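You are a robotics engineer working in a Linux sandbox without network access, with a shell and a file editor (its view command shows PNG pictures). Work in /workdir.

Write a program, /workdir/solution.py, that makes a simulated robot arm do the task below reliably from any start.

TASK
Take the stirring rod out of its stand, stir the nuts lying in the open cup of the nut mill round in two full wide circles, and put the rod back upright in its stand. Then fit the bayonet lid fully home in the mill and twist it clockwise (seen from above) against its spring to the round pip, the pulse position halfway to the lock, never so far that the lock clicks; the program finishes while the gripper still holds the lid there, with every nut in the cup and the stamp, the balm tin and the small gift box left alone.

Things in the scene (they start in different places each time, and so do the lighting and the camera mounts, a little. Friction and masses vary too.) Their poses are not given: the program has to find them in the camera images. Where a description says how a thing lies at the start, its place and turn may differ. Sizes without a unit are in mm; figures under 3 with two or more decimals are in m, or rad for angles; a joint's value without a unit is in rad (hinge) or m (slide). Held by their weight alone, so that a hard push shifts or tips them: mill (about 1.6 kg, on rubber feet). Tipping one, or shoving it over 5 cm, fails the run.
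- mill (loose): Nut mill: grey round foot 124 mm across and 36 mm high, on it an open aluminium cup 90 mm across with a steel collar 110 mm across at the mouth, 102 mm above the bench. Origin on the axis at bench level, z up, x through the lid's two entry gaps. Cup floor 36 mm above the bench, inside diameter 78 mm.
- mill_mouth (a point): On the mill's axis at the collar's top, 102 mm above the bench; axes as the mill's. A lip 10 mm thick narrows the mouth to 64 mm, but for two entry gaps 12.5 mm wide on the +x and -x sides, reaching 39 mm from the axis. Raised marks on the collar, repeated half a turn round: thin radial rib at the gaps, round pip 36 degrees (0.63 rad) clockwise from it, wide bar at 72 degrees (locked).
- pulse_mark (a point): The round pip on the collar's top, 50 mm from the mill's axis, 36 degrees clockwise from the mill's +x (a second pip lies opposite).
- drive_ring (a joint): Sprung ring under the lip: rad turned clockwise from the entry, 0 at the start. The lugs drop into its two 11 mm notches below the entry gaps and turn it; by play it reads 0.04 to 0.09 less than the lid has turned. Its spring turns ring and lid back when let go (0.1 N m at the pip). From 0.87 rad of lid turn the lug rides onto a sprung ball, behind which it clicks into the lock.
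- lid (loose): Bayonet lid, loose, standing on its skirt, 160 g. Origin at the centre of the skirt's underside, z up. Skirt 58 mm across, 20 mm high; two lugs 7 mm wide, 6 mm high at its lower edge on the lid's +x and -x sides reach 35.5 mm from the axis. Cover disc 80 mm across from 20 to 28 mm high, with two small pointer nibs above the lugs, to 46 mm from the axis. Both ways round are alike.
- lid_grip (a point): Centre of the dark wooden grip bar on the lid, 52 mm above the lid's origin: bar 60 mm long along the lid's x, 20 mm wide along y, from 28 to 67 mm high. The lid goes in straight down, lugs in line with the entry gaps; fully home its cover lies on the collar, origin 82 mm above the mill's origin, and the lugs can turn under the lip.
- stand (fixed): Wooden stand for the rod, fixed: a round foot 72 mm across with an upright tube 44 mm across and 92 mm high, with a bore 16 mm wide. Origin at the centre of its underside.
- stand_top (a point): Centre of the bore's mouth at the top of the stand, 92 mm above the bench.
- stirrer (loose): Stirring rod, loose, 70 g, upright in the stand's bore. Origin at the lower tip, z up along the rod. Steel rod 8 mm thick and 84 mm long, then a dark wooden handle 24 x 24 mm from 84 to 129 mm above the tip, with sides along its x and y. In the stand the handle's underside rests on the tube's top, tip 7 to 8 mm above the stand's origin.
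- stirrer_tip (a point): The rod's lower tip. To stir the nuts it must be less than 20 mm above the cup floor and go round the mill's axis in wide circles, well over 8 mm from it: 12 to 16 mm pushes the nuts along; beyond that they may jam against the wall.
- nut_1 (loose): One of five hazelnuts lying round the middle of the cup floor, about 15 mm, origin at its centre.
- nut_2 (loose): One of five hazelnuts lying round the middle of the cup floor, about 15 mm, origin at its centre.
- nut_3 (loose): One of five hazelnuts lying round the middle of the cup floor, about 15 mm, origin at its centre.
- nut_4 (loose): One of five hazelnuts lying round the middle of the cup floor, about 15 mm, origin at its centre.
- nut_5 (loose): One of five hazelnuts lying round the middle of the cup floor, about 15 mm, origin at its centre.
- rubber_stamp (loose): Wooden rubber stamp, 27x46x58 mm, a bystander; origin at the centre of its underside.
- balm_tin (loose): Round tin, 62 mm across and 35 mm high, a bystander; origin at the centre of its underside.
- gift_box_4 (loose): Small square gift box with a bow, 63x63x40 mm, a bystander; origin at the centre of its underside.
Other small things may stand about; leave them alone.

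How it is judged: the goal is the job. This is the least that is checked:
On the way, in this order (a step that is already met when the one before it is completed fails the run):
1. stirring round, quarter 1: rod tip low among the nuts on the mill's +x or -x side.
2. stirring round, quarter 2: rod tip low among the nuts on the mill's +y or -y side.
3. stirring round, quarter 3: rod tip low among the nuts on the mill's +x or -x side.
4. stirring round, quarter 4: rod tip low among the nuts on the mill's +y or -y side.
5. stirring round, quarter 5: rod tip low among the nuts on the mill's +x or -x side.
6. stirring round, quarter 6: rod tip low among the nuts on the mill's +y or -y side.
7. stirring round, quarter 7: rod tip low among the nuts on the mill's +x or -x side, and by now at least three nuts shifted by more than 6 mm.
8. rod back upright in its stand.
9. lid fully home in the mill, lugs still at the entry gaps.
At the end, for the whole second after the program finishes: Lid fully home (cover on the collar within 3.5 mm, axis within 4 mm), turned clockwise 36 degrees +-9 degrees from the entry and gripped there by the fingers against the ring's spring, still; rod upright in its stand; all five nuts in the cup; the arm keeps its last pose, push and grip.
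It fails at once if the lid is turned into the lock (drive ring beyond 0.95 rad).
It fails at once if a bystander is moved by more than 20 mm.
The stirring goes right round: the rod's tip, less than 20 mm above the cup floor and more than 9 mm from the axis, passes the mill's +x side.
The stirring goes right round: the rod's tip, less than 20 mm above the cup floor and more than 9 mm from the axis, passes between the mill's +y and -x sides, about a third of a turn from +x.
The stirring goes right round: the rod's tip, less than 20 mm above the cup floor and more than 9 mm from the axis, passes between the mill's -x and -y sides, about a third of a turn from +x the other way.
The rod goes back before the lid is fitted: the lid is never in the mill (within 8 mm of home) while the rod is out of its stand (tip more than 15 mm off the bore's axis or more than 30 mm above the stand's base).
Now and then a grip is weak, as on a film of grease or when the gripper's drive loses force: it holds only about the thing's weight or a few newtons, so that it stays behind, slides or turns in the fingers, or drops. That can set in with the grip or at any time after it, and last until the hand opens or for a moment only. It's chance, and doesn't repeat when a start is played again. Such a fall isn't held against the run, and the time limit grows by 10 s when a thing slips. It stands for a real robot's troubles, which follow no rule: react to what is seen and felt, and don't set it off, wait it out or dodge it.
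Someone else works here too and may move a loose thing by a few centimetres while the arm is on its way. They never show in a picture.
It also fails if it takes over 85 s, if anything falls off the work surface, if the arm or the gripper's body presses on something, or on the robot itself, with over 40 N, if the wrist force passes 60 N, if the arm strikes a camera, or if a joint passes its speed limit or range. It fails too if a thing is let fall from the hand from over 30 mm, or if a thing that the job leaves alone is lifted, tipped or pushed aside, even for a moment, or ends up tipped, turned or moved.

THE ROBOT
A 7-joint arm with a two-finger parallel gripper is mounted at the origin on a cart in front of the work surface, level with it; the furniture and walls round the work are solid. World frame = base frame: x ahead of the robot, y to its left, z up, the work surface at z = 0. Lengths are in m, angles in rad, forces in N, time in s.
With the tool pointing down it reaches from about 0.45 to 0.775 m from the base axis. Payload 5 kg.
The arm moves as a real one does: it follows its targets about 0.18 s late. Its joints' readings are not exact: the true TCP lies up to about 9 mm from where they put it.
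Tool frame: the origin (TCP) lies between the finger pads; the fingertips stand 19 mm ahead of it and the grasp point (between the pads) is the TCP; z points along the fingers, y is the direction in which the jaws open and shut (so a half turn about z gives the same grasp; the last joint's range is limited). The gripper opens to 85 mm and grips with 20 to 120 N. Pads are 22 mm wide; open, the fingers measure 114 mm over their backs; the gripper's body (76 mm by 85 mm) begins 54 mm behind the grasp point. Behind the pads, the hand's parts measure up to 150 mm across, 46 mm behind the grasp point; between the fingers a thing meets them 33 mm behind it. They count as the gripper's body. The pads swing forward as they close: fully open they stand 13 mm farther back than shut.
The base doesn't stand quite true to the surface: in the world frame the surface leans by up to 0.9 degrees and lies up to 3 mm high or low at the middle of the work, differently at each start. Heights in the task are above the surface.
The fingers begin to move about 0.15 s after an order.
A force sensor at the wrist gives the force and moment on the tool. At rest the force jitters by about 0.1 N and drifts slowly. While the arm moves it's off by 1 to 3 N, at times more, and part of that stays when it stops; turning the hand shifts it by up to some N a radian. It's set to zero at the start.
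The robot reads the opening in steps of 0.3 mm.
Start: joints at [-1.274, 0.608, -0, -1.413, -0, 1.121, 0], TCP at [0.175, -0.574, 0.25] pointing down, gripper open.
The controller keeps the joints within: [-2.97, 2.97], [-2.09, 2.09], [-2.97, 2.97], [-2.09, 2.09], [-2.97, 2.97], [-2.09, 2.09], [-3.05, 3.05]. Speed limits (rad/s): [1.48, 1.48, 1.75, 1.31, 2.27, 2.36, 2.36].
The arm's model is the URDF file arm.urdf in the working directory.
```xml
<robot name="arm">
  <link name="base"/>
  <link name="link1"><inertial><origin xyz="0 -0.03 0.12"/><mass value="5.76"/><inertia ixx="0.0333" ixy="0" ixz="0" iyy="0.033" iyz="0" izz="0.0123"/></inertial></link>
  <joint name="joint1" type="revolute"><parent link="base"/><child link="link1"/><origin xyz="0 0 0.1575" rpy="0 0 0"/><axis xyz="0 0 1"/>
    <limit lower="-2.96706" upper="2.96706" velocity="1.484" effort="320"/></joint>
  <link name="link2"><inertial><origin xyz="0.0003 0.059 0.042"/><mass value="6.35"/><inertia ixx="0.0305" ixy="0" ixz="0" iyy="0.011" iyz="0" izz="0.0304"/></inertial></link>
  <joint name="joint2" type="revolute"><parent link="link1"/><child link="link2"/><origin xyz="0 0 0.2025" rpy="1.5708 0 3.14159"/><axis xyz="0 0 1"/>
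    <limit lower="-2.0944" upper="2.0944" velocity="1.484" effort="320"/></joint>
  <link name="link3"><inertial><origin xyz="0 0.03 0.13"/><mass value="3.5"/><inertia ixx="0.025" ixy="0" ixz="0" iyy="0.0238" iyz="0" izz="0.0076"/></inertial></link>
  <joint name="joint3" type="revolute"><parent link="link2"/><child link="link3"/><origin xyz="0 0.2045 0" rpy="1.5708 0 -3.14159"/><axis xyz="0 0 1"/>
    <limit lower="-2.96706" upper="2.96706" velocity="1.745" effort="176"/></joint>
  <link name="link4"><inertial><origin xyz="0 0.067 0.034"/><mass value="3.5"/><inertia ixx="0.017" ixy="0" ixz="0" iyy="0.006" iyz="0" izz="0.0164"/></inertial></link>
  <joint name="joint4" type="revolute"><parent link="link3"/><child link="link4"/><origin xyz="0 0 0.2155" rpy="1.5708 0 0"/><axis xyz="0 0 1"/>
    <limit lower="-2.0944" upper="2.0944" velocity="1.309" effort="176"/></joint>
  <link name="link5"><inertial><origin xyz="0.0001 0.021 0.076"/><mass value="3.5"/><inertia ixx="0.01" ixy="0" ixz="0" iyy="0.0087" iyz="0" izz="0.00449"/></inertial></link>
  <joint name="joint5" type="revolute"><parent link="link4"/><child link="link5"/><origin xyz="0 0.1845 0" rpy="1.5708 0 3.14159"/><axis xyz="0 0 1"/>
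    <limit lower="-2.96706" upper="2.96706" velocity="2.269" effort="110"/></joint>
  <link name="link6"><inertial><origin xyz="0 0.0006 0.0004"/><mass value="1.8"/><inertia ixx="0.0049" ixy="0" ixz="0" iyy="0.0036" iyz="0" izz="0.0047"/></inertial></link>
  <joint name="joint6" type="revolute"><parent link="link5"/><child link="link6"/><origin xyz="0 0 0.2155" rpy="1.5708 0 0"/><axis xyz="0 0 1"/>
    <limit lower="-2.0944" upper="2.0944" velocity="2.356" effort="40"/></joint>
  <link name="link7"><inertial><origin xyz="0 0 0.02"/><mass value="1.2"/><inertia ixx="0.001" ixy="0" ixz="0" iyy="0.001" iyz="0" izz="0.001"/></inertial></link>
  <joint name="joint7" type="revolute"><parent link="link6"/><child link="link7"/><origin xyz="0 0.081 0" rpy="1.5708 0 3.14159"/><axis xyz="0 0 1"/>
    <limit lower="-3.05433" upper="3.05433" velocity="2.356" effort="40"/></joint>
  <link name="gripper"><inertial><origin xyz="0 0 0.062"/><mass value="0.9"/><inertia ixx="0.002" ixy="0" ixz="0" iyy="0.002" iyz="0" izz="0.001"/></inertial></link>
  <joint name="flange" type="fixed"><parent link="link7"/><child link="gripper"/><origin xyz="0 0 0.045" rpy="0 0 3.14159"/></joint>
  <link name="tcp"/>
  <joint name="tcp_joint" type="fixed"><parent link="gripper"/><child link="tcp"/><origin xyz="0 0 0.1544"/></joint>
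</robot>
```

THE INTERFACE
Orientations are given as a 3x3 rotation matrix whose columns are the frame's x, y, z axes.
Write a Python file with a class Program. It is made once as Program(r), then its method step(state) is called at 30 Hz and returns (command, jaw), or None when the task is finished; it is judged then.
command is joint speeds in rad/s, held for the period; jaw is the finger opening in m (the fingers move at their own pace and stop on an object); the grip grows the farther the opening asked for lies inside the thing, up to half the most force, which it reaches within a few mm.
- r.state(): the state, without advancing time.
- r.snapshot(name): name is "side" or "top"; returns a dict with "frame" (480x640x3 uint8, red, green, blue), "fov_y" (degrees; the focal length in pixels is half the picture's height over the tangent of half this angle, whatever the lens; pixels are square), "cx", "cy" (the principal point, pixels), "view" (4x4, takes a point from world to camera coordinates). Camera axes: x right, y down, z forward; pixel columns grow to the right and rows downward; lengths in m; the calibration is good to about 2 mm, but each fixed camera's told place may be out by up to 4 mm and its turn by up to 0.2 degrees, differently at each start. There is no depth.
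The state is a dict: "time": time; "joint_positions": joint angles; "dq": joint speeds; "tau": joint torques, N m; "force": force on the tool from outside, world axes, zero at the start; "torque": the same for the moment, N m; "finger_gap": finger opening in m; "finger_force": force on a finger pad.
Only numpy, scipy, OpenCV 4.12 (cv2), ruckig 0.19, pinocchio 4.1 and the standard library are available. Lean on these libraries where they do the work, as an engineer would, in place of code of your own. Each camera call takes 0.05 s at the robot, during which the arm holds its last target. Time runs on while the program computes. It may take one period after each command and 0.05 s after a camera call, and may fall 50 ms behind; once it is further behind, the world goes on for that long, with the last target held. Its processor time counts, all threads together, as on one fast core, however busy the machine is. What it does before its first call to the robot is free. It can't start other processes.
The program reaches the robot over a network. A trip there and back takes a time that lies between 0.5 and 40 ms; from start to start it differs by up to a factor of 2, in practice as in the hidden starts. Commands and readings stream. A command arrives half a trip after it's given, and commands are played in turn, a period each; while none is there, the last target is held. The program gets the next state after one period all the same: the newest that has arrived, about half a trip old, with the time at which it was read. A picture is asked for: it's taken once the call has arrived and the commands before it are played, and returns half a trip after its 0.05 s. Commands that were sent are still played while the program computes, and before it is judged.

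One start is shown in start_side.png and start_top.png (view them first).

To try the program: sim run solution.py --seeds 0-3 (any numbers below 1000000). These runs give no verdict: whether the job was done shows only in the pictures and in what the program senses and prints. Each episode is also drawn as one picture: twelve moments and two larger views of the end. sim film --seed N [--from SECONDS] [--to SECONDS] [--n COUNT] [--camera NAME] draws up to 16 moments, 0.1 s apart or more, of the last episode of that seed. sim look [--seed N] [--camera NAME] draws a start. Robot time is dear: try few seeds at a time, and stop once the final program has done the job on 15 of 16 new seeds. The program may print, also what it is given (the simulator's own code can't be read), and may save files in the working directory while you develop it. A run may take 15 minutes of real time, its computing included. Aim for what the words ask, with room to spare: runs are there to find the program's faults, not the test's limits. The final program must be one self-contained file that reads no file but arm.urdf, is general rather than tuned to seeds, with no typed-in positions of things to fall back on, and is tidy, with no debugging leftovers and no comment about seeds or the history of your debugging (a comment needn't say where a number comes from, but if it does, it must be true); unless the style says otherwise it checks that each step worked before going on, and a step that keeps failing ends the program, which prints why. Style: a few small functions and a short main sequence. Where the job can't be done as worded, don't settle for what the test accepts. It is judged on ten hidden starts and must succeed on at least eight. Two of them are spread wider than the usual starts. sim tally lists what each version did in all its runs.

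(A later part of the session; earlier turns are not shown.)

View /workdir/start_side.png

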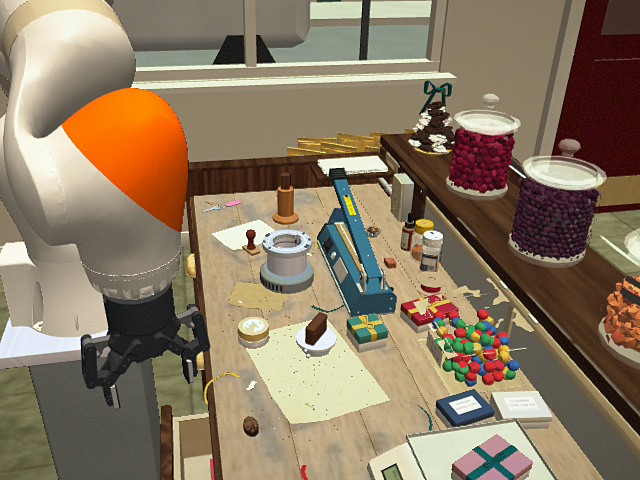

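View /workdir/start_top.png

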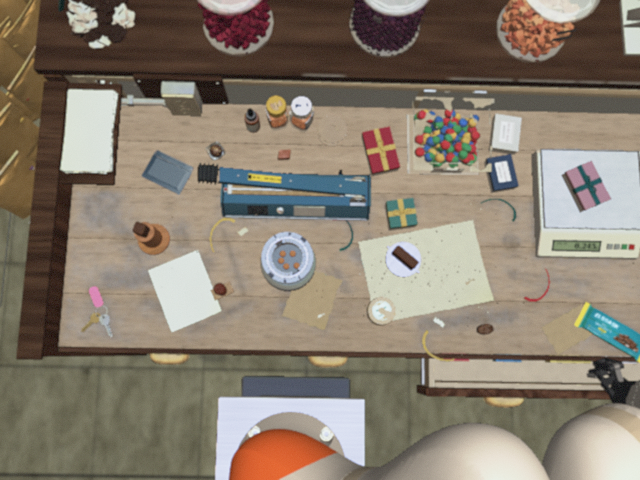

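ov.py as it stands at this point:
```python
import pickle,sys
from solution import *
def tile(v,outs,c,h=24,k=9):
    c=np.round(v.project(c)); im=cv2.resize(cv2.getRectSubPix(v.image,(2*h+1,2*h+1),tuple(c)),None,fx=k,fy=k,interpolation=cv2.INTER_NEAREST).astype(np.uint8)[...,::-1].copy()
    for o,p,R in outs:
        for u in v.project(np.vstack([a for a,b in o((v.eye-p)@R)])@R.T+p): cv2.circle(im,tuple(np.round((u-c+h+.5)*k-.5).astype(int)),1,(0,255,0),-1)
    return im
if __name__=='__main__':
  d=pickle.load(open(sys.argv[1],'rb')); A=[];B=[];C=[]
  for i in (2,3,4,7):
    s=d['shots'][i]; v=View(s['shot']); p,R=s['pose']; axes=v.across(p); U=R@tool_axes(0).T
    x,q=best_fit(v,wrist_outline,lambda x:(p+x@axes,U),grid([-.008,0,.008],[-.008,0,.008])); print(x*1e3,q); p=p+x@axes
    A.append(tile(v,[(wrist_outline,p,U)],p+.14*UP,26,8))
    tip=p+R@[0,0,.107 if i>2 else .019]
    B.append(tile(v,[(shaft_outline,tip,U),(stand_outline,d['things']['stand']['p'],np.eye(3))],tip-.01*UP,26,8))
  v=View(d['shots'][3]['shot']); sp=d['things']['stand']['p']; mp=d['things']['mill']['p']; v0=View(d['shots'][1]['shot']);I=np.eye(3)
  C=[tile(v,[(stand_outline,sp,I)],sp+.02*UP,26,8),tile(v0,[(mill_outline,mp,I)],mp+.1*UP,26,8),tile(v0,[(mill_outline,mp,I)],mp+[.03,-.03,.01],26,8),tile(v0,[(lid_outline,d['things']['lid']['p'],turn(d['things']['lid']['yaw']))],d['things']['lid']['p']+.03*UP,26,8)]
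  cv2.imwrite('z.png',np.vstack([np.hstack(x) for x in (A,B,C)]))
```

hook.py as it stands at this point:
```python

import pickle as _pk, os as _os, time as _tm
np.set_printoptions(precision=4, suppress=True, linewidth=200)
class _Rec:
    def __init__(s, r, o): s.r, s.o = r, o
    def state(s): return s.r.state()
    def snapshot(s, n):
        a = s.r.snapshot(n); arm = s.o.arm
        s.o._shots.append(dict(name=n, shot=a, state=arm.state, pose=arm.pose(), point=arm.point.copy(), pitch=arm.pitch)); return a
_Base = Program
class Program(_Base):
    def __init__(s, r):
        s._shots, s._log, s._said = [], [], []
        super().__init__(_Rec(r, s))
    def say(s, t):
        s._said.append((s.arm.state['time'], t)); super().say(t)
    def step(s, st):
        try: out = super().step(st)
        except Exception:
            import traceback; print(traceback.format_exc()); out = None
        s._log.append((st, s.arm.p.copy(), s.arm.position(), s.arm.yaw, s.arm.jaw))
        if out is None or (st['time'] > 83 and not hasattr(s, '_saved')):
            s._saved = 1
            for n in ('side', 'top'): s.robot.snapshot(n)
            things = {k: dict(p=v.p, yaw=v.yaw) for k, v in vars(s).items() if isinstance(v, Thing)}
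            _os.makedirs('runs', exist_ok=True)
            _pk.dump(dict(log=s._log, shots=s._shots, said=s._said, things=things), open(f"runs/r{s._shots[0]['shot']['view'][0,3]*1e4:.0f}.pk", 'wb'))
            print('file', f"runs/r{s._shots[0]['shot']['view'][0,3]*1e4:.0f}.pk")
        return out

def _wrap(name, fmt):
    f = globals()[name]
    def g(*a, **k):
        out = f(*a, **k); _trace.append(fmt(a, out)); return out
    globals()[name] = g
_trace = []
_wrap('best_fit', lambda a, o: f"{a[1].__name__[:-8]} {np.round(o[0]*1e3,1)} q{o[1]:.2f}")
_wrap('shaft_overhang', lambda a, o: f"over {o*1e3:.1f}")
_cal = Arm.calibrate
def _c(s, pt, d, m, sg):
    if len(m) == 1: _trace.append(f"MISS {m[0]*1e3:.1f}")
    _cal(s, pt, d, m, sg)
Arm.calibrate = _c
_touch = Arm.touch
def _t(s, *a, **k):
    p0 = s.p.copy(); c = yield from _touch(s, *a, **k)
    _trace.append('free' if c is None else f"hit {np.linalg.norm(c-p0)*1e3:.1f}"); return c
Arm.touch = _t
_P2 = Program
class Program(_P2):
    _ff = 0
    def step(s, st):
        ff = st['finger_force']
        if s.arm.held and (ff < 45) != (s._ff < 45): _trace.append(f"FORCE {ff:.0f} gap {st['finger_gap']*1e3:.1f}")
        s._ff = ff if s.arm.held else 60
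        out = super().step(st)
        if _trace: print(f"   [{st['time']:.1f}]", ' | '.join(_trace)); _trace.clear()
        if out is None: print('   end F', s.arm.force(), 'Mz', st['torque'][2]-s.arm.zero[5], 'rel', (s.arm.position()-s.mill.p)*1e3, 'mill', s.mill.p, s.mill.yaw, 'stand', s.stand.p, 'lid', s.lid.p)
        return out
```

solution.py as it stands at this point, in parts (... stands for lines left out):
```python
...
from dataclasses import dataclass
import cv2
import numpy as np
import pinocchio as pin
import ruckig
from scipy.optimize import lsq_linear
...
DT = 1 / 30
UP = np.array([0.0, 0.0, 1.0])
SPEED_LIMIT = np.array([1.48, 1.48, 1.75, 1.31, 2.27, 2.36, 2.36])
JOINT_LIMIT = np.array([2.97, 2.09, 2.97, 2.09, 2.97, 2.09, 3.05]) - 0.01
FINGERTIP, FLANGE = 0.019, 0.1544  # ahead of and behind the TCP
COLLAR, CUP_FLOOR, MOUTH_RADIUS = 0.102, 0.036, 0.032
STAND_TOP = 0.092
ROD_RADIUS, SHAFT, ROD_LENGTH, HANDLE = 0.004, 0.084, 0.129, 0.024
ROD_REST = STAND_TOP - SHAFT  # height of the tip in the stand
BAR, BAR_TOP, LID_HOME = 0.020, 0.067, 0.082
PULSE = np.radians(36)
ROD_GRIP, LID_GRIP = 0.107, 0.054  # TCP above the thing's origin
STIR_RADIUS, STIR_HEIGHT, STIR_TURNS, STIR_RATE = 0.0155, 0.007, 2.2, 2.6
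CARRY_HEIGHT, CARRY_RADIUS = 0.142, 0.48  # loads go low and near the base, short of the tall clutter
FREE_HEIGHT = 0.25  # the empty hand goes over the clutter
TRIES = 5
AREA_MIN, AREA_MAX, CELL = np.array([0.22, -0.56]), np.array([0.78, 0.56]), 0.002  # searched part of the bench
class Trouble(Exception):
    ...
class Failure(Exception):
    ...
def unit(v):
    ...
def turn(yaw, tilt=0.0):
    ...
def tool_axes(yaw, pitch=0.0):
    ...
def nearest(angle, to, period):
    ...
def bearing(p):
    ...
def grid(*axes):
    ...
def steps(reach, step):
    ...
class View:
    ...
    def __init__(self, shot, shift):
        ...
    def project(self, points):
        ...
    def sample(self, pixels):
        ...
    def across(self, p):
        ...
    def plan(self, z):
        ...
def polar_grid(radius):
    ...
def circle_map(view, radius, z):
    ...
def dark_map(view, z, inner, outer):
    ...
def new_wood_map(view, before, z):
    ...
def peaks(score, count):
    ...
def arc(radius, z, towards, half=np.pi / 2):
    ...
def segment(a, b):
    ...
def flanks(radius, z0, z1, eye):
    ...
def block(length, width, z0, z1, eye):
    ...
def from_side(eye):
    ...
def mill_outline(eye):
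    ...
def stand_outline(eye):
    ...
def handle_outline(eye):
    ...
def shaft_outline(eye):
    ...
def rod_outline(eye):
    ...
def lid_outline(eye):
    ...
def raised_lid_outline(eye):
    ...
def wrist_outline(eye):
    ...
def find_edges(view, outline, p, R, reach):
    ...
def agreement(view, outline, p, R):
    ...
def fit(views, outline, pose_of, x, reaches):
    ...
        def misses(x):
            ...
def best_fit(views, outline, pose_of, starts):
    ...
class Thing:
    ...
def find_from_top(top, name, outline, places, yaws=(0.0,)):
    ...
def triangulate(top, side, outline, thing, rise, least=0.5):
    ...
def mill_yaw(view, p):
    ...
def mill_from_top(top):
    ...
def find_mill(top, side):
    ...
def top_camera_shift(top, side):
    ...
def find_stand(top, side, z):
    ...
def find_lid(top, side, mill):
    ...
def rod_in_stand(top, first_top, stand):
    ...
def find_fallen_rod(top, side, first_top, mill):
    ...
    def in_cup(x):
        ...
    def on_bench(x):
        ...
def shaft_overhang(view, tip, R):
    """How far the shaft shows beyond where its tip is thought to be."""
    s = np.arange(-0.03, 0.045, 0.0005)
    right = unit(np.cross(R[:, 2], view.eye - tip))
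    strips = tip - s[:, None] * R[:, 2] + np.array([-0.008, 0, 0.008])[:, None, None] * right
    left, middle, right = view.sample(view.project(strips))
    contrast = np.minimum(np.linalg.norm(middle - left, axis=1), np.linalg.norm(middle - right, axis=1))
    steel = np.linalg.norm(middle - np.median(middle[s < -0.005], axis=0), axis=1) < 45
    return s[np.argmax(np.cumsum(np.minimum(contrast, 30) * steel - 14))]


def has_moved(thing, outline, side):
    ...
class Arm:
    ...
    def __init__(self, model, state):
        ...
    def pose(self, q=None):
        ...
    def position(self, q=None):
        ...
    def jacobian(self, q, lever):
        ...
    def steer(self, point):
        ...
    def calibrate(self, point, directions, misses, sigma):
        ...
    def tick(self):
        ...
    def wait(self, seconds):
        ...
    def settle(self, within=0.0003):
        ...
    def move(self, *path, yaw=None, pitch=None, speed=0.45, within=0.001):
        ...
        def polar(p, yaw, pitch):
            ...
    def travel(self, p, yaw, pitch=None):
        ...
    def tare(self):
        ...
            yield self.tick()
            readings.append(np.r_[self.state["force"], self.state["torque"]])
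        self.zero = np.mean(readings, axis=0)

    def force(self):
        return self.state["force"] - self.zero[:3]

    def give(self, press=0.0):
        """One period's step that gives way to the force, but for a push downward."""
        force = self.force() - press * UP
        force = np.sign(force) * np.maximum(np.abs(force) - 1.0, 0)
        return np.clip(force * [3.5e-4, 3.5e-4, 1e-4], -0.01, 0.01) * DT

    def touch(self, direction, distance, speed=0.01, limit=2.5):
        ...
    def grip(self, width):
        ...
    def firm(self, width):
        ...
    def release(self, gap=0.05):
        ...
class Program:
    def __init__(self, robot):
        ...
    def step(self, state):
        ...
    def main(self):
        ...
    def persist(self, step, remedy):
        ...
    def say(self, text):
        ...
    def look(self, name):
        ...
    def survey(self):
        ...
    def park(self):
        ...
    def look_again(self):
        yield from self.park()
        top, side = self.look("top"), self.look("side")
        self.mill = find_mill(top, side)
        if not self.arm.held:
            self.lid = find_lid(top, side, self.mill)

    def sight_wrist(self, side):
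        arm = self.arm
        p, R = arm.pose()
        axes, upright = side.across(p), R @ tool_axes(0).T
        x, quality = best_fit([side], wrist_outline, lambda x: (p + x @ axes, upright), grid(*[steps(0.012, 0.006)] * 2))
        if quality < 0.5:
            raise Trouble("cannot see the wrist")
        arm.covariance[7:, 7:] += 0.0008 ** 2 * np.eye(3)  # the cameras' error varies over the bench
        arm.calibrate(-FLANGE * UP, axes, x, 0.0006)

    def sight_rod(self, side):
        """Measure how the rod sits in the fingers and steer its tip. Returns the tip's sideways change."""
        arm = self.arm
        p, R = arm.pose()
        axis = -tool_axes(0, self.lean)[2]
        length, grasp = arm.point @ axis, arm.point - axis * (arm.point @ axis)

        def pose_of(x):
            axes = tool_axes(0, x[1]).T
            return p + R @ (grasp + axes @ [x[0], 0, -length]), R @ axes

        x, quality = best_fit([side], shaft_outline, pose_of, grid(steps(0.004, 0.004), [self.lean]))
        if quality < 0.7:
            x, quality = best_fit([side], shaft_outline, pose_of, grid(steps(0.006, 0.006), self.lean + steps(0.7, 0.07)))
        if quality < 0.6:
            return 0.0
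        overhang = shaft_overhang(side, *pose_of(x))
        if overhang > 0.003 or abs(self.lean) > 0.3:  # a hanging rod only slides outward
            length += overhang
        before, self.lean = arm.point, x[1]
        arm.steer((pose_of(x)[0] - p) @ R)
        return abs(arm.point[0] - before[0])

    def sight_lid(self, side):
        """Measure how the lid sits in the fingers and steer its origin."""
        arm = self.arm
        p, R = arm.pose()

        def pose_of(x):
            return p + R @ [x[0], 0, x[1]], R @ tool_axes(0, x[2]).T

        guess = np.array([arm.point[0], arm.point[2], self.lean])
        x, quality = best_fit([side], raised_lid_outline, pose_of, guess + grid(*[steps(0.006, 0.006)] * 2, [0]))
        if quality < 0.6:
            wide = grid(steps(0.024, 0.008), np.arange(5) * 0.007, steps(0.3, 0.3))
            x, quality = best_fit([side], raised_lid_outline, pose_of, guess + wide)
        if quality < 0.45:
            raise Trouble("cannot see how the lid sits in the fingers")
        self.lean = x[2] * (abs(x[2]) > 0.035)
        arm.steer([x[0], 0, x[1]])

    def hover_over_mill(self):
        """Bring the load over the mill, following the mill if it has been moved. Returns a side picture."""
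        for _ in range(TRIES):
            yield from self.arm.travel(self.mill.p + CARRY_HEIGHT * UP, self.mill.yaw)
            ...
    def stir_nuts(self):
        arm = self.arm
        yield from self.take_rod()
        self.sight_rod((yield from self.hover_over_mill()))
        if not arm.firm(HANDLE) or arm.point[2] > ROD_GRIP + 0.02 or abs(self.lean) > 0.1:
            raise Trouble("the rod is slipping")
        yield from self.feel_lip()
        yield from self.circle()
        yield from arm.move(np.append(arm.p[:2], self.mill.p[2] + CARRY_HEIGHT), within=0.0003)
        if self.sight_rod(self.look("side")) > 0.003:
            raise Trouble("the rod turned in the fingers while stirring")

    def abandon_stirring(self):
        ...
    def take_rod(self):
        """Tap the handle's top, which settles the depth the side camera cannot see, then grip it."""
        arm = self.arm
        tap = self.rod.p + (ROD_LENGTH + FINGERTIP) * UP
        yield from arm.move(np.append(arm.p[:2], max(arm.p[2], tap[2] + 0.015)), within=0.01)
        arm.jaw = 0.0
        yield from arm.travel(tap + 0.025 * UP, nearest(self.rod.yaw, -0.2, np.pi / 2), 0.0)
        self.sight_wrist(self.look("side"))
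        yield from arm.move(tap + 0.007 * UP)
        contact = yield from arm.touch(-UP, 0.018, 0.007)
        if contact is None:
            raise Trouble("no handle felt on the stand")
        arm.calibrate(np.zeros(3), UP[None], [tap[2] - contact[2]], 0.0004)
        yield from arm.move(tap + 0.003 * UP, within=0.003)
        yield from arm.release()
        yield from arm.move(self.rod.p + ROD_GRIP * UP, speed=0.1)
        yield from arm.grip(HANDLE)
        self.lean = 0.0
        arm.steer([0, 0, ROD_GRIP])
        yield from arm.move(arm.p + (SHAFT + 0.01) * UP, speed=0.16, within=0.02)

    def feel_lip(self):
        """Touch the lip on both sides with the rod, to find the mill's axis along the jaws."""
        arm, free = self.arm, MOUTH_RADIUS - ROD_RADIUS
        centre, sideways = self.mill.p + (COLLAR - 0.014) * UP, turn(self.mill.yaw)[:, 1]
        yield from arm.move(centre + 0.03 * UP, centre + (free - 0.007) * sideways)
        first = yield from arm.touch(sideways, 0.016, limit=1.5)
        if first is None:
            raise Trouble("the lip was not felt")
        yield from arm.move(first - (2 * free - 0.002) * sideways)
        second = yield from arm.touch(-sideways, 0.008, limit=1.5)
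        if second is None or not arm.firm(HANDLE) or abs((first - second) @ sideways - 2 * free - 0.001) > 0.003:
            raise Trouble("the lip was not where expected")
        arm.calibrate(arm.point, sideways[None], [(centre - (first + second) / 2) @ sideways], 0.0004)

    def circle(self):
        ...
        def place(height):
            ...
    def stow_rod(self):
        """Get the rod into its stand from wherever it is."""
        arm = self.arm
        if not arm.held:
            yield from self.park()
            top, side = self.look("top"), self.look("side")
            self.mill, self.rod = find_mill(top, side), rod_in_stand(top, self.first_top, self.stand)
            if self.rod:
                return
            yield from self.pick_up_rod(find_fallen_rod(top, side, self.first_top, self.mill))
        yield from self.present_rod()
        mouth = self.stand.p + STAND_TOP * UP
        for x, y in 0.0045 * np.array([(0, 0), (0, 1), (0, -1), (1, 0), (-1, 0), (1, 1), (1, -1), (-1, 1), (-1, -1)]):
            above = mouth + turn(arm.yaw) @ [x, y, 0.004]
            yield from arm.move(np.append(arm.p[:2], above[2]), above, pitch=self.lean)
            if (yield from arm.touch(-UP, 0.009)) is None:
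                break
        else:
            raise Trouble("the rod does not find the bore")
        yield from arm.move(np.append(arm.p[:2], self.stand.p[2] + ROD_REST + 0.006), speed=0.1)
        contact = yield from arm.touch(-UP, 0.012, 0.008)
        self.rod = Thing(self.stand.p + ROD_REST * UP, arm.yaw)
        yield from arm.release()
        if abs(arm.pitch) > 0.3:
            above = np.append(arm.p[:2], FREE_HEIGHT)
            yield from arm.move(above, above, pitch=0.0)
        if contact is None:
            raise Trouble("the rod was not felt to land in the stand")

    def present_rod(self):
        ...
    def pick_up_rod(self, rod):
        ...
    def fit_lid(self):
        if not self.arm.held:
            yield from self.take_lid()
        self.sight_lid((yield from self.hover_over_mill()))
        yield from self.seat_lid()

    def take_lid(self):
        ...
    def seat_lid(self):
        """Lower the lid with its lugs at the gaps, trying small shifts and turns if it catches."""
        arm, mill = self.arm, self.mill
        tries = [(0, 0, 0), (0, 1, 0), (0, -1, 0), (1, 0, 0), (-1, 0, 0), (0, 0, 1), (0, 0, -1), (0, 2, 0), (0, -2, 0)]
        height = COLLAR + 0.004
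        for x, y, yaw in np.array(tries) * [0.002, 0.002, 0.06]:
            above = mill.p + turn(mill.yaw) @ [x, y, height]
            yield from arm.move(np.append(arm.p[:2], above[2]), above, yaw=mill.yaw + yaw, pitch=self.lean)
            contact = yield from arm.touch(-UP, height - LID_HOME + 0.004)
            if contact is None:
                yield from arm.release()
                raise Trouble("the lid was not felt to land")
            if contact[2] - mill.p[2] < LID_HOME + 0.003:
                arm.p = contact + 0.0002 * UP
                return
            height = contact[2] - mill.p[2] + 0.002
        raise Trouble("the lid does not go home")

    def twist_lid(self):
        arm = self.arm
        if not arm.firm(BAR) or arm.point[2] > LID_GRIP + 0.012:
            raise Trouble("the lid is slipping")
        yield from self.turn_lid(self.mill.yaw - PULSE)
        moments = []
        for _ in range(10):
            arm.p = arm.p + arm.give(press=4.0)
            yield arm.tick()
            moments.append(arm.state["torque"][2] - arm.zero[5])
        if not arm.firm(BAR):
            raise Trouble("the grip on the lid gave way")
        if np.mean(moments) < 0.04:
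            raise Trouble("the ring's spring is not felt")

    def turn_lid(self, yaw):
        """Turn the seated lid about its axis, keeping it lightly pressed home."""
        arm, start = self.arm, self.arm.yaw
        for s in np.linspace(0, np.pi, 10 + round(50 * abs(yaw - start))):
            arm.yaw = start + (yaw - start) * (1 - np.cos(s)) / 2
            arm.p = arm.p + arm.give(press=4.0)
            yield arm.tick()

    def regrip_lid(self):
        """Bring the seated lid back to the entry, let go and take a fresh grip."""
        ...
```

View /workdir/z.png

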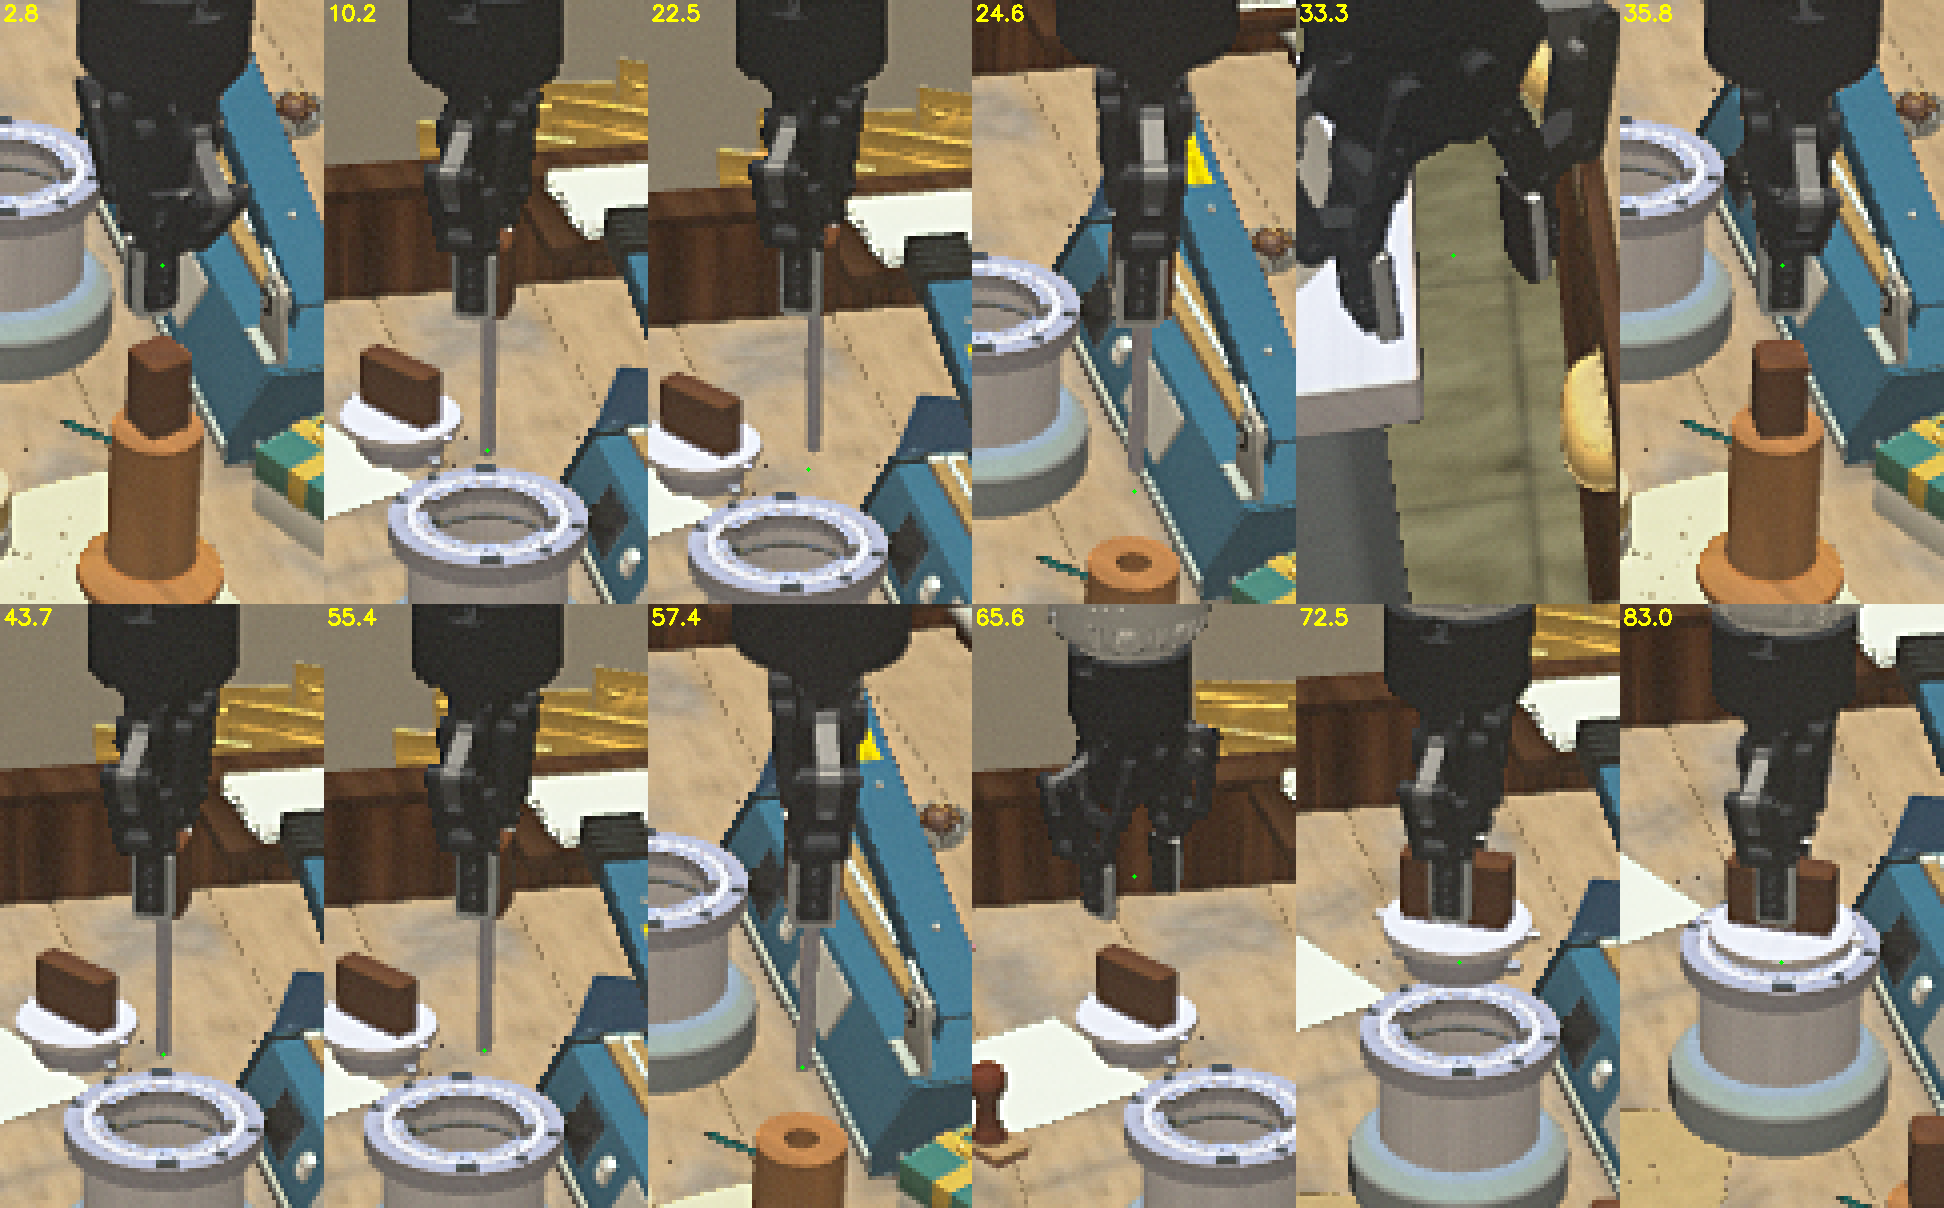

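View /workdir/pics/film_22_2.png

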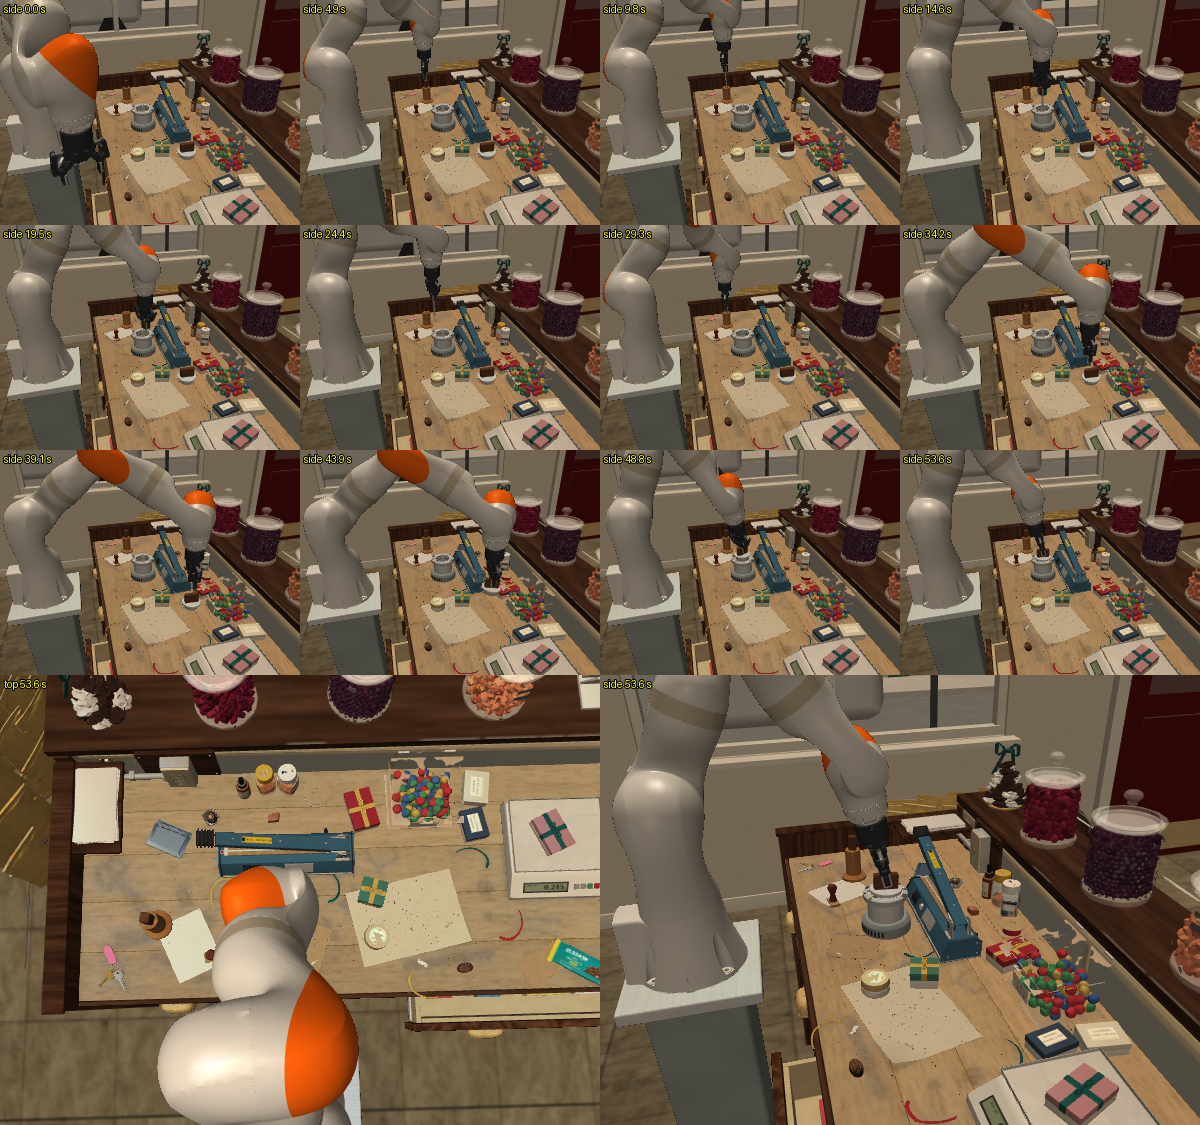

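```bash
cd /workdir; cat > t7.py <<'E'
from ov import *
np.set_printoptions(precision=2,suppress=True)
d=pickle.load(open('runs/s4a.pk','rb')); arm=Arm(pin.buildModelFromUrdf('arm.urdf'),d['shots'][0]['state']); T=[]
for s in d['shots'][2:]:
    if s['name']!='side': continue
    v=View(s['shot'],0.); arm.state=s['state']; p,R=arm.pose(); axes=v.across(p); U=R@tool_axes(0).T; po=lambda x:(p+x@axes,U)
    x,q=best_fit([v],wrist_outline,po,grid(*[steps(.012,.006)]*2)); x2,q2=fit([v],wrist_outline,po,x,(5,3,2,1.5))
    print(round(s['state']['time'],1),p,x*1e3,round(q,2),x2*1e3,round(q2,2))
    T.append(tile(v,[(wrist_outline,*po(x2))],p+.14*UP,24,7))
T=T[:4]+T[5:11]
cv2.imwrite('z.png',np.vstack([np.hstack(T[:5]),np.hstack(T[5:])]))
E
python t7.py
```

View /workdir/z.png

```text
2.8 [ 0.49 -0.23  0.18] [-2.81 -1.45] 0.83 [-2.81 -1.45] 0.83
10.2 [ 0.47 -0.    0.25] [-3.97 -2.97] 0.76 [-3.93 -2.95] 0.76
22.5 [0.49 0.01 0.27] [-3.43 -3.13] 0.92 [-3.43 -3.1 ] 0.92
24.6 [ 0.49 -0.24  0.26] [-2.26 -2.31] 0.83 [-2.26 -2.29] 0.84
33.3 [ 0.18 -0.42  0.25] [ 1.39 -5.43] 0.87 [ 1.24 -1.07] 0.75
35.8 [ 0.49 -0.24  0.18] [-2.59 -1.51] 0.79 [-2.59 -1.51] 0.79
43.7 [0.47 0.   0.25] [-3.62 -3.06] 0.9 [-3.6  -3.06] 0.9
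55.4 [0.49 0.01 0.25] [-3.39 -3.03] 0.89 [-3.4  -3.03] 0.9
57.4 [ 0.49 -0.24  0.24] [-2.03 -2.11] 0.78 [-2.01 -2.1 ] 0.78
65.6 [0.48 0.27 0.13] [-6.   -3.29] 0.88 [-6.   -3.28] 0.88
72.5 [ 0.47 -0.    0.2 ] [-4.78 -2.64] 0.84 [-4.77 -2.65] 0.84
83.0 [0.48 0.   0.14] [-5.13 -2.14] 0.73 [-5.14 -2.13] 0.73
```

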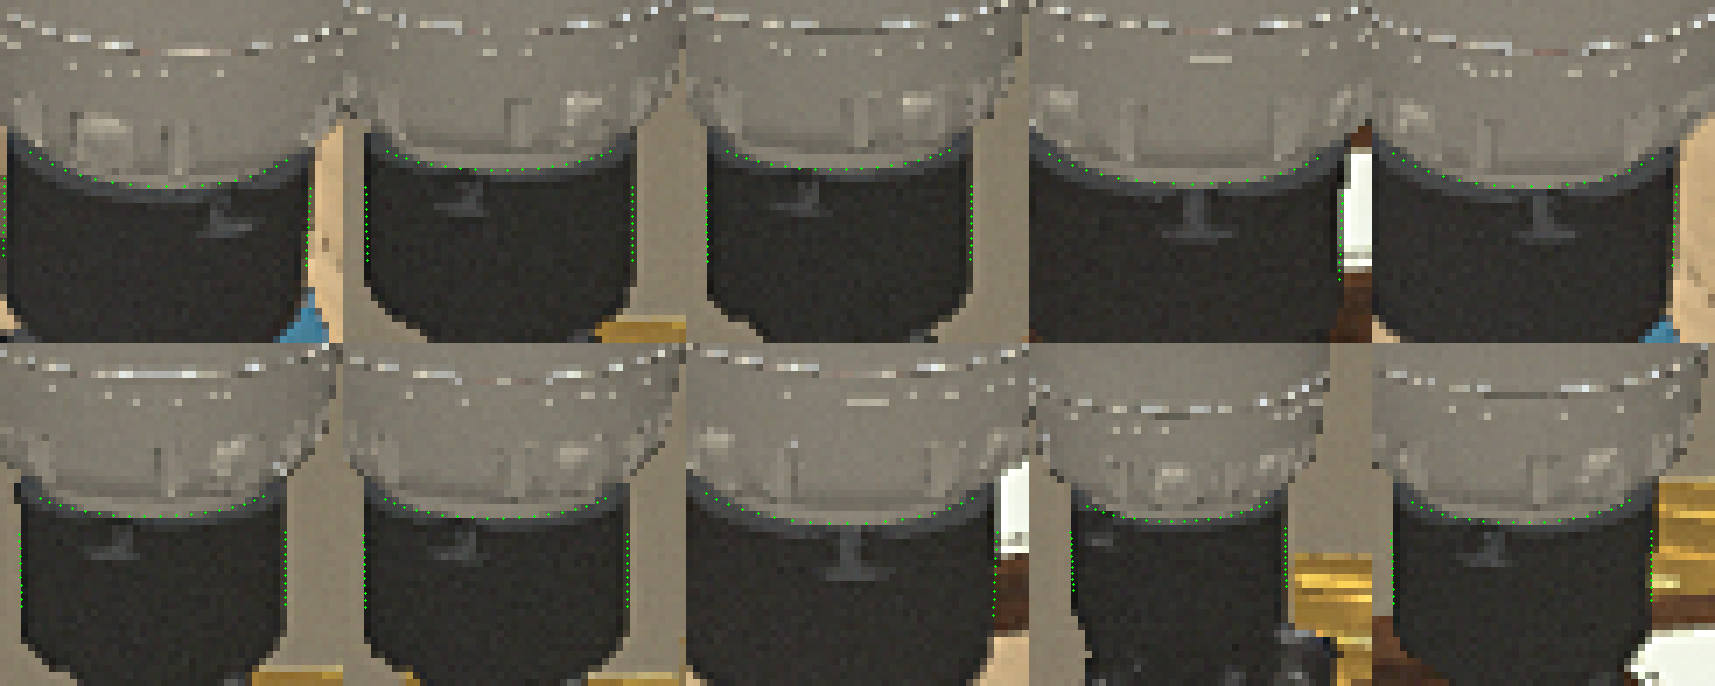

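```bash
cd /workdir; cat > t8.py <<'E'
from ov import *
np.set_printoptions(precision=2,suppress=True)
d=pickle.load(open('runs/s4a.pk','rb')); arm=Arm(pin.buildModelFromUrdf('arm.urdf'),d['shots'][0]['state'])
print(d['things'])
for st,p,t,y,j in d['log']:
    if any(abs(st['time']-a)<.017 for a in (2.8,3.9,4.1,6.6,10.1,12.6,14.4,15,24.5,35.7,36,37.7,38,40.5,43.6,45.8,47.3,48,61.8,75.62)):
        arm.state=st; P,R=arm.pose(); print(round(st['time'],2),P*1e3,t*1e3,(t-P)*1e3,R[:,2]*1e3,st['force'])
E
python t8.py
```

```text
{'mill': {'p': array([ 0.47,  0.  , -0.  ]), 'yaw': np.float64(-0.5059813060804093)}, 'stand': {'p': array([ 0.49, -0.23, -0.  ]), 'yaw': np.float64(0.00014234037564519499)}, 'lid': {'p': array([ 0.47,  0.27, -0.  ]), 'yaw': np.float64(2.1477758132495257)}, 'rod': {'p': array([ 0.49, -0.23,  0.01]), 'yaw': -0.19999999999999984}}
3.9 [ 491.99 -235.1   160.97] [ 488.86 -234.94  159.75] [-3.13  0.17 -1.22] [    1.71    -0.59 -1000.  ] [-0.97  1.4  12.17]
4.1 [ 492.01 -235.11  161.45] [ 490.91 -226.27  154.66] [-1.1   8.85 -6.79] [    1.83    -0.68 -1000.  ] [ 0.67  0.07 -0.17]
6.6 [ 490.04 -243.9   119.96] [ 488.87 -234.95  113.21] [-1.18  8.95 -6.75] [   4.06   -3.96 -999.98] [-0.04  0.71  6.08]
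10.1 [470.59  -4.46 253.62] [468.49   3.49 139.95] [  -2.1     7.95 -113.68] [   5.17   -1.14 -999.99] [ 0.21  0.33 -1.08]
12.58 [487.33  24.39 212.45] [484.5   33.18  85.82] [  -2.83    8.79 -126.63] [   4.26   -1.88 -999.99] [ 0.21 -0.35 -0.97]
12.62 [487.5   24.63 212.46] [484.67  33.41  85.82] [  -2.83    8.79 -126.63] [   4.28   -1.92 -999.99] [0.3  0.18 0.35]
14.38 [459.24 -25.49 212.38] [456.79 -16.77  85.84] [  -2.44    8.72 -126.54] [   4.15   -2.14 -999.99] [ 0.52  0.62 -0.65]
14.42 [459.1  -25.77 212.37] [456.66 -17.04  85.83] [  -2.44    8.73 -126.54] [   4.16   -2.1  -999.99] [ 1.33  1.26 -0.78]
14.98 [462.61 -18.11 203.75] [457.77 -12.67  78.27] [  -4.84    5.44 -125.48] [  12.83    0.88 -999.92] [0.1  1.04 0.18]
15.02 [463.07 -17.31 200.71] [458.21 -11.85  75.24] [  -4.86    5.46 -125.47] [  12.92    0.94 -999.92] [ 0.47  0.25 -0.65]
24.5 [ 488.12 -241.3   256.57] [ 488.62 -234.81  130.43] [   0.5     6.49 -126.13] [  12.23   -4.06 -999.92] [ 0.52  0.24 -1.09]
35.68 [ 491.53 -242.73  184.71] [ 488.77 -234.89  179.68] [-2.77  7.84 -5.03] [  12.54   -5.13 -999.91] [ 0.79  0.26 -0.33]
35.72 [ 491.56 -242.74  184.49] [ 488.79 -234.9   179.46] [-2.77  7.84 -5.03] [  12.56   -5.15 -999.91] [ 0.45  0.05 -0.12]
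36.0 [ 491.62 -242.69  183.22] [ 488.86 -236.98  176.09] [-2.76  5.72 -7.13] [  11.64   -4.91 -999.92] [ 0.75 -0.51  0.89]
37.7 [ 491.76 -240.71  161.16] [ 488.85 -234.9   154.07] [-2.91  5.81 -7.09] [  10.88   -4.67 -999.93] [0.47 0.29 0.73]
38.0 [ 491.7  -240.72  161.76] [ 488.8  -235.05  154.79] [-2.91  5.67 -6.97] [  10.66   -4.64 -999.93] [ 0.35 -0.08 -0.5 ]
40.5 [ 492.   -240.76  120.1 ] [ 488.87 -234.9     6.19] [  -3.13    5.86 -113.9 ] [  10.53   -4.96 -999.93] [0.13 0.19 2.54]
43.6 [472.91  -0.55 253.66] [468.5    3.28 140.01] [  -4.41    3.83 -113.65] [  11.4     1.31 -999.93] [ 0.75  0.01 -0.78]
45.78 [487.11  23.85 198.28] [482.1   28.77  85.87] [  -5.01    4.91 -112.41] [  11.72    1.69 -999.93] [-0.03 -0.77 -0.48]
45.82 [487.18  24.09 198.24] [482.14  29.    85.82] [  -5.04    4.91 -112.41] [  11.42    1.67 -999.93] [-1.07 -2.85  0.03]
47.28 [459.45 -25.33 198.  ] [454.76 -20.31  85.79] [  -4.7     5.02 -112.21] [  11.68    0.52 -999.93] [ 0.26 -0.04 -0.91]
47.32 [459.31 -25.56 198.  ] [454.62 -20.55  85.8 ] [  -4.69    5.02 -112.21] [  11.72    0.53 -999.93] [ 0.1   0.05 -0.69]
47.98 [463.09 -19.2  182.03] [458.3  -14.06  69.78] [  -4.79    5.14 -112.25] [  11.84    0.51 -999.93] [ 0.59 -0.61 -1.07]
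48.02 [463.5  -18.46 178.91] [458.67 -13.31  66.66] [  -4.83    5.14 -112.25] [  11.7     0.49 -999.93] [ 0.47 -0.09 -1.27]
61.78 [ 490.97 -242.01  120.28] [ 488.76 -234.9     4.86] [  -2.21    7.11 -115.42] [  15.21   -5.81 -999.87] [ 0.56 -0.12 -0.96]
61.82 [ 491.02 -242.    120.06] [ 488.82 -234.9     4.64] [  -2.21    7.11 -115.42] [  15.31   -5.84 -999.87] [-0.36  0.91 10.31]
75.62 [474.98  -2.15 143.07] [468.38   4.03  83.93] [ -6.61   6.18 -59.14] [  12.28    0.55 -999.92] [ 0.18  0.79 11.3 ]
```

```bash
cd /workdir; cat > ed.py <<'E'
def edit(*pairs):
    s=open('solution.py').read()
    for a,b in pairs:
        assert s.count(a)==1,(s.count(a),a)
        s=s.replace(a,b)
    open('solution.py','w').write(s)
E
python - <<'E'
from ed import edit
edit(
('''        x, quality = best_fit([side], wrist_outline, lambda x: (p + x @ axes, upright), grid(*[steps(0.012, 0.006)] * 2))
        if quality < 0.5:
            raise Trouble("cannot see the wrist")
        arm.covariance[7:, 7:] += 0.0008 ** 2 * np.eye(3)  # the cameras' error varies over the bench
        arm.calibrate(-FLANGE * UP, axes, x, 0.0006)
''','''
        def pose_of(x):
            return p + x @ axes, upright

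        x, _ = best_fit([side], wrist_outline, pose_of, grid(*[steps(0.012, 0.006)] * 2))
        x, quality = fit([side], wrist_outline, pose_of, x, (6, 3, 2))  # a wide search takes the stronger of two rims
        if quality < 0.5:
            raise Trouble("cannot see the wrist")
        depth = np.cross(*axes)  # the cameras' error varies over the bench, most of all in depth
        arm.covariance[7:, 7:] += 0.0008 ** 2 * np.eye(3) + 0.0015 ** 2 * np.outer(depth, depth)
        arm.calibrate(-FLANGE * UP, axes, x, 0.0007)
'''),
('''    return s[np.argmax(np.cumsum(np.minimum(contrast, 30) * steel - 14))]''','''    return s[np.argmax(np.cumsum(np.where(steel, np.minimum(contrast, 25) - 15, -40)))]'''),
('''steer its tip. Returns the tip's sideways change."""''','''steer its tip."""'''),
('''            return 0.0
''','''            return
'''),
('''        before, self.lean = arm.point, x[1]
        arm.steer((pose_of(x)[0] - p) @ R)
        return abs(arm.point[0] - before[0])
''','''        self.lean = x[1] * (abs(x[1]) > 0.03)
        arm.steer((pose_of(x)[0] - p) @ R)
'''),
('''    def sight_lid(self, side):''','''    def sight_lid(self, side, outline):'''),
('best_fit([side], raised_lid_outline, pose_of, guess + grid','best_fit([side], outline, pose_of, guess + grid'),
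('best_fit([side], raised_lid_outline, pose_of, guess + wide','best_fit([side], outline, pose_of, guess + wide'),
('self.sight_lid((yield from self.hover_over_mill()))','self.sight_lid((yield from self.hover_over_mill()), raised_lid_outline)'),
('''        if not arm.firm(HANDLE) or arm.point[2] > ROD_GRIP + 0.02 or abs(self.lean) > 0.1:
            raise Trouble("the rod is slipping")
''','''        lean = self.lean
        if not arm.firm(HANDLE) or arm.point[2] > ROD_GRIP + 0.02 or abs(lean) > 0.35:
            raise Trouble("the rod is slipping")
'''),
('''        if self.sight_rod(self.look("side")) > 0.003:
''','''        self.sight_rod(self.look("side"))
        if abs(self.lean - lean) > 0.06:
'''),
('''        yield from arm.move(tap + 0.007 * UP)
        contact = yield from arm.touch(-UP, 0.018, 0.007)''','''        yield from arm.move(tap + 0.012 * UP)
        contact = yield from arm.touch(-UP, 0.024, 0.009)'''),
('[tap[2] - contact[2]], 0.0004)','[tap[2] - contact[2]], 0.0007)'),
('''centre + (free - 0.007) * sideways)
        first = yield from arm.touch(sideways, 0.016, limit=1.5)''','''centre + (free - 0.008) * sideways, pitch=self.lean)
        first = yield from arm.touch(sideways, 0.018, limit=1.5)'''),
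('''@ sideways], 0.0004)
''','''@ sideways], 0.0003)
        self.error_at_mill = arm.error.copy()
'''),
('''        if not self.arm.held:
            yield from self.take_lid()
''','''        if not self.arm.held:
            yield from self.take_lid()
        self.arm.error = self.error_at_mill.copy()
        self.arm.steer(self.arm.point)
'''),
('''        for x, y in 0.0045 * np.array([(0, 0), (0, 1), (0, -1), (1, 0), (-1, 0), (1, 1), (1, -1), (-1, 1), (-1, -1)]):
''','''        for x, y in 0.005 * np.array(sorted(grid([0, 1, -1], [0, 1, -1, 2, -2]), key=lambda xy: np.hypot(2.5 * xy[0], xy[1]))):
'''),
('''            if contact[2] - mill.p[2] < LID_HOME + 0.003:
                arm.p = contact + 0.0002 * UP
                return
            height = contact[2] - mill.p[2] + 0.002
''','''            arm.p = contact + 0.0002 * UP
            yield from arm.settle()
            self.sight_lid(self.look("side"), lid_outline)
            if arm.p[2] - mill.p[2] < LID_HOME + 0.004:
                return
            height = arm.p[2] - mill.p[2] + 0.002
'''),
('''arm.state["torque"][2] - arm.zero[5])
''','''arm.twist())
'''),
('''    def give(self''','''    def twist(self):
        """The moment about the vertical through the steered point."""
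        lever = self.pose()[1] @ (self.point + FLANGE * UP)
        return (self.state["torque"] - self.zero[3:] - np.cross(lever, self.force()))[2]

    def give(self'''),
('''            arm.p = arm.p + arm.give(press=4.0)
            yield arm.tick()

    def regrip''','''            arm.p = arm.p + arm.give(press=4.0)
            yield arm.tick()
            if arm.twist() > 0.45 and yaw < start:
                raise Trouble("the lid binds")

    def regrip'''),
)
E
python - <<'E'
s=open('hook.py').read()
s=s.replace("_wrap('best_fit', lambda a, o: f\"{a[1].__name__[:-8]} {np.round(o[0]*1e3,1)} q{o[1]:.2f}\")","_wrap('best_fit', lambda a, o: f\"{a[1].__name__[:-8]} {np.round(o[0]*1e3,1)} q{o[1]:.2f}\" if a[1].__name__[:4] not in ('mill','stan','hand') and not (a[1] is lid_outline and a[0][0].eye[2]>1) else '')\n_wrap('fit', lambda a, o: f'W {np.round(o[0]*1e3,1)} q{o[1]:.2f}' if a[4][0]==6 else '')")
s=s.replace("if a[1].__name__[:4] not in ('mill',","if a[1].__name__[:4] not in ('wris','mill',").replace("_trace.append(fmt(a, out)); return out","t = fmt(a, out); t and _trace.append(t); return out").replace("st['torque'][2]-s.arm.zero[5]","s.arm.twist()")
open('hook.py','w').write(s)
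E
cat > t9.py <<'E'
from ov import *
np.set_printoptions(precision=2,suppress=True)
d=pickle.load(open('runs/s4a.pk','rb'))
for s in d['shots'][2:]:
    if s['name']!='side' or s['point'][2]==0: continue
    v=View(s['shot'],0.); p,R=s['pose']
    if s['point'][2]>.1:
        x,q=best_fit([v],shaft_outline,lambda x:(p+R@[x[0],0,.107],R@tool_axes(0,x[1]).T),grid([-.004,0,.004],[0]))
        print(round(s['state']['time'],1),x*1e3,q,shaft_overhang(v,p+R@[x[0],0,.107],R@tool_axes(0,x[1]).T)*1e3)
    else:
        for o in (lid_outline,raised_lid_outline):
            x,q=best_fit([v],o,lambda x:(p+R@[x[0],0,x[1]],R@tool_axes(0,x[2]).T),grid([-.006,0,.006],[.048,.054,.06],[0])); print(round(s['state']['time'],1),o.__name__,x*1e3,q)
E
python t9.py
```

```text
10.2 [-0.25 15.42] 0.986365357667647 3.500000000000031
22.5 [ 3.61 -1.46] 0.9453363193476453 1.500000000000029
24.6 [ 4.01 -0.47] 0.7245013921345763 4.500000000000032
43.7 [-0.25  4.56] 0.987174594353327 1.0000000000000286
55.4 [-0.4  16.82] 0.9742957916263897 1.500000000000029
57.4 [0.19 4.73] 0.7353312399057048 2.0000000000000293
72.5 lid_outline [-1.9  55.15 11.15] 0.7724368981565902
72.5 raised_lid_outline [-1.9  54.81 11.2 ] 0.7814341705622437
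83.0 lid_outline [-1.06 57.89 10.76] 0.755286775744848
83.0 raised_lid_outline [-0.67 58.    0.13] 0.7217530169991263
```

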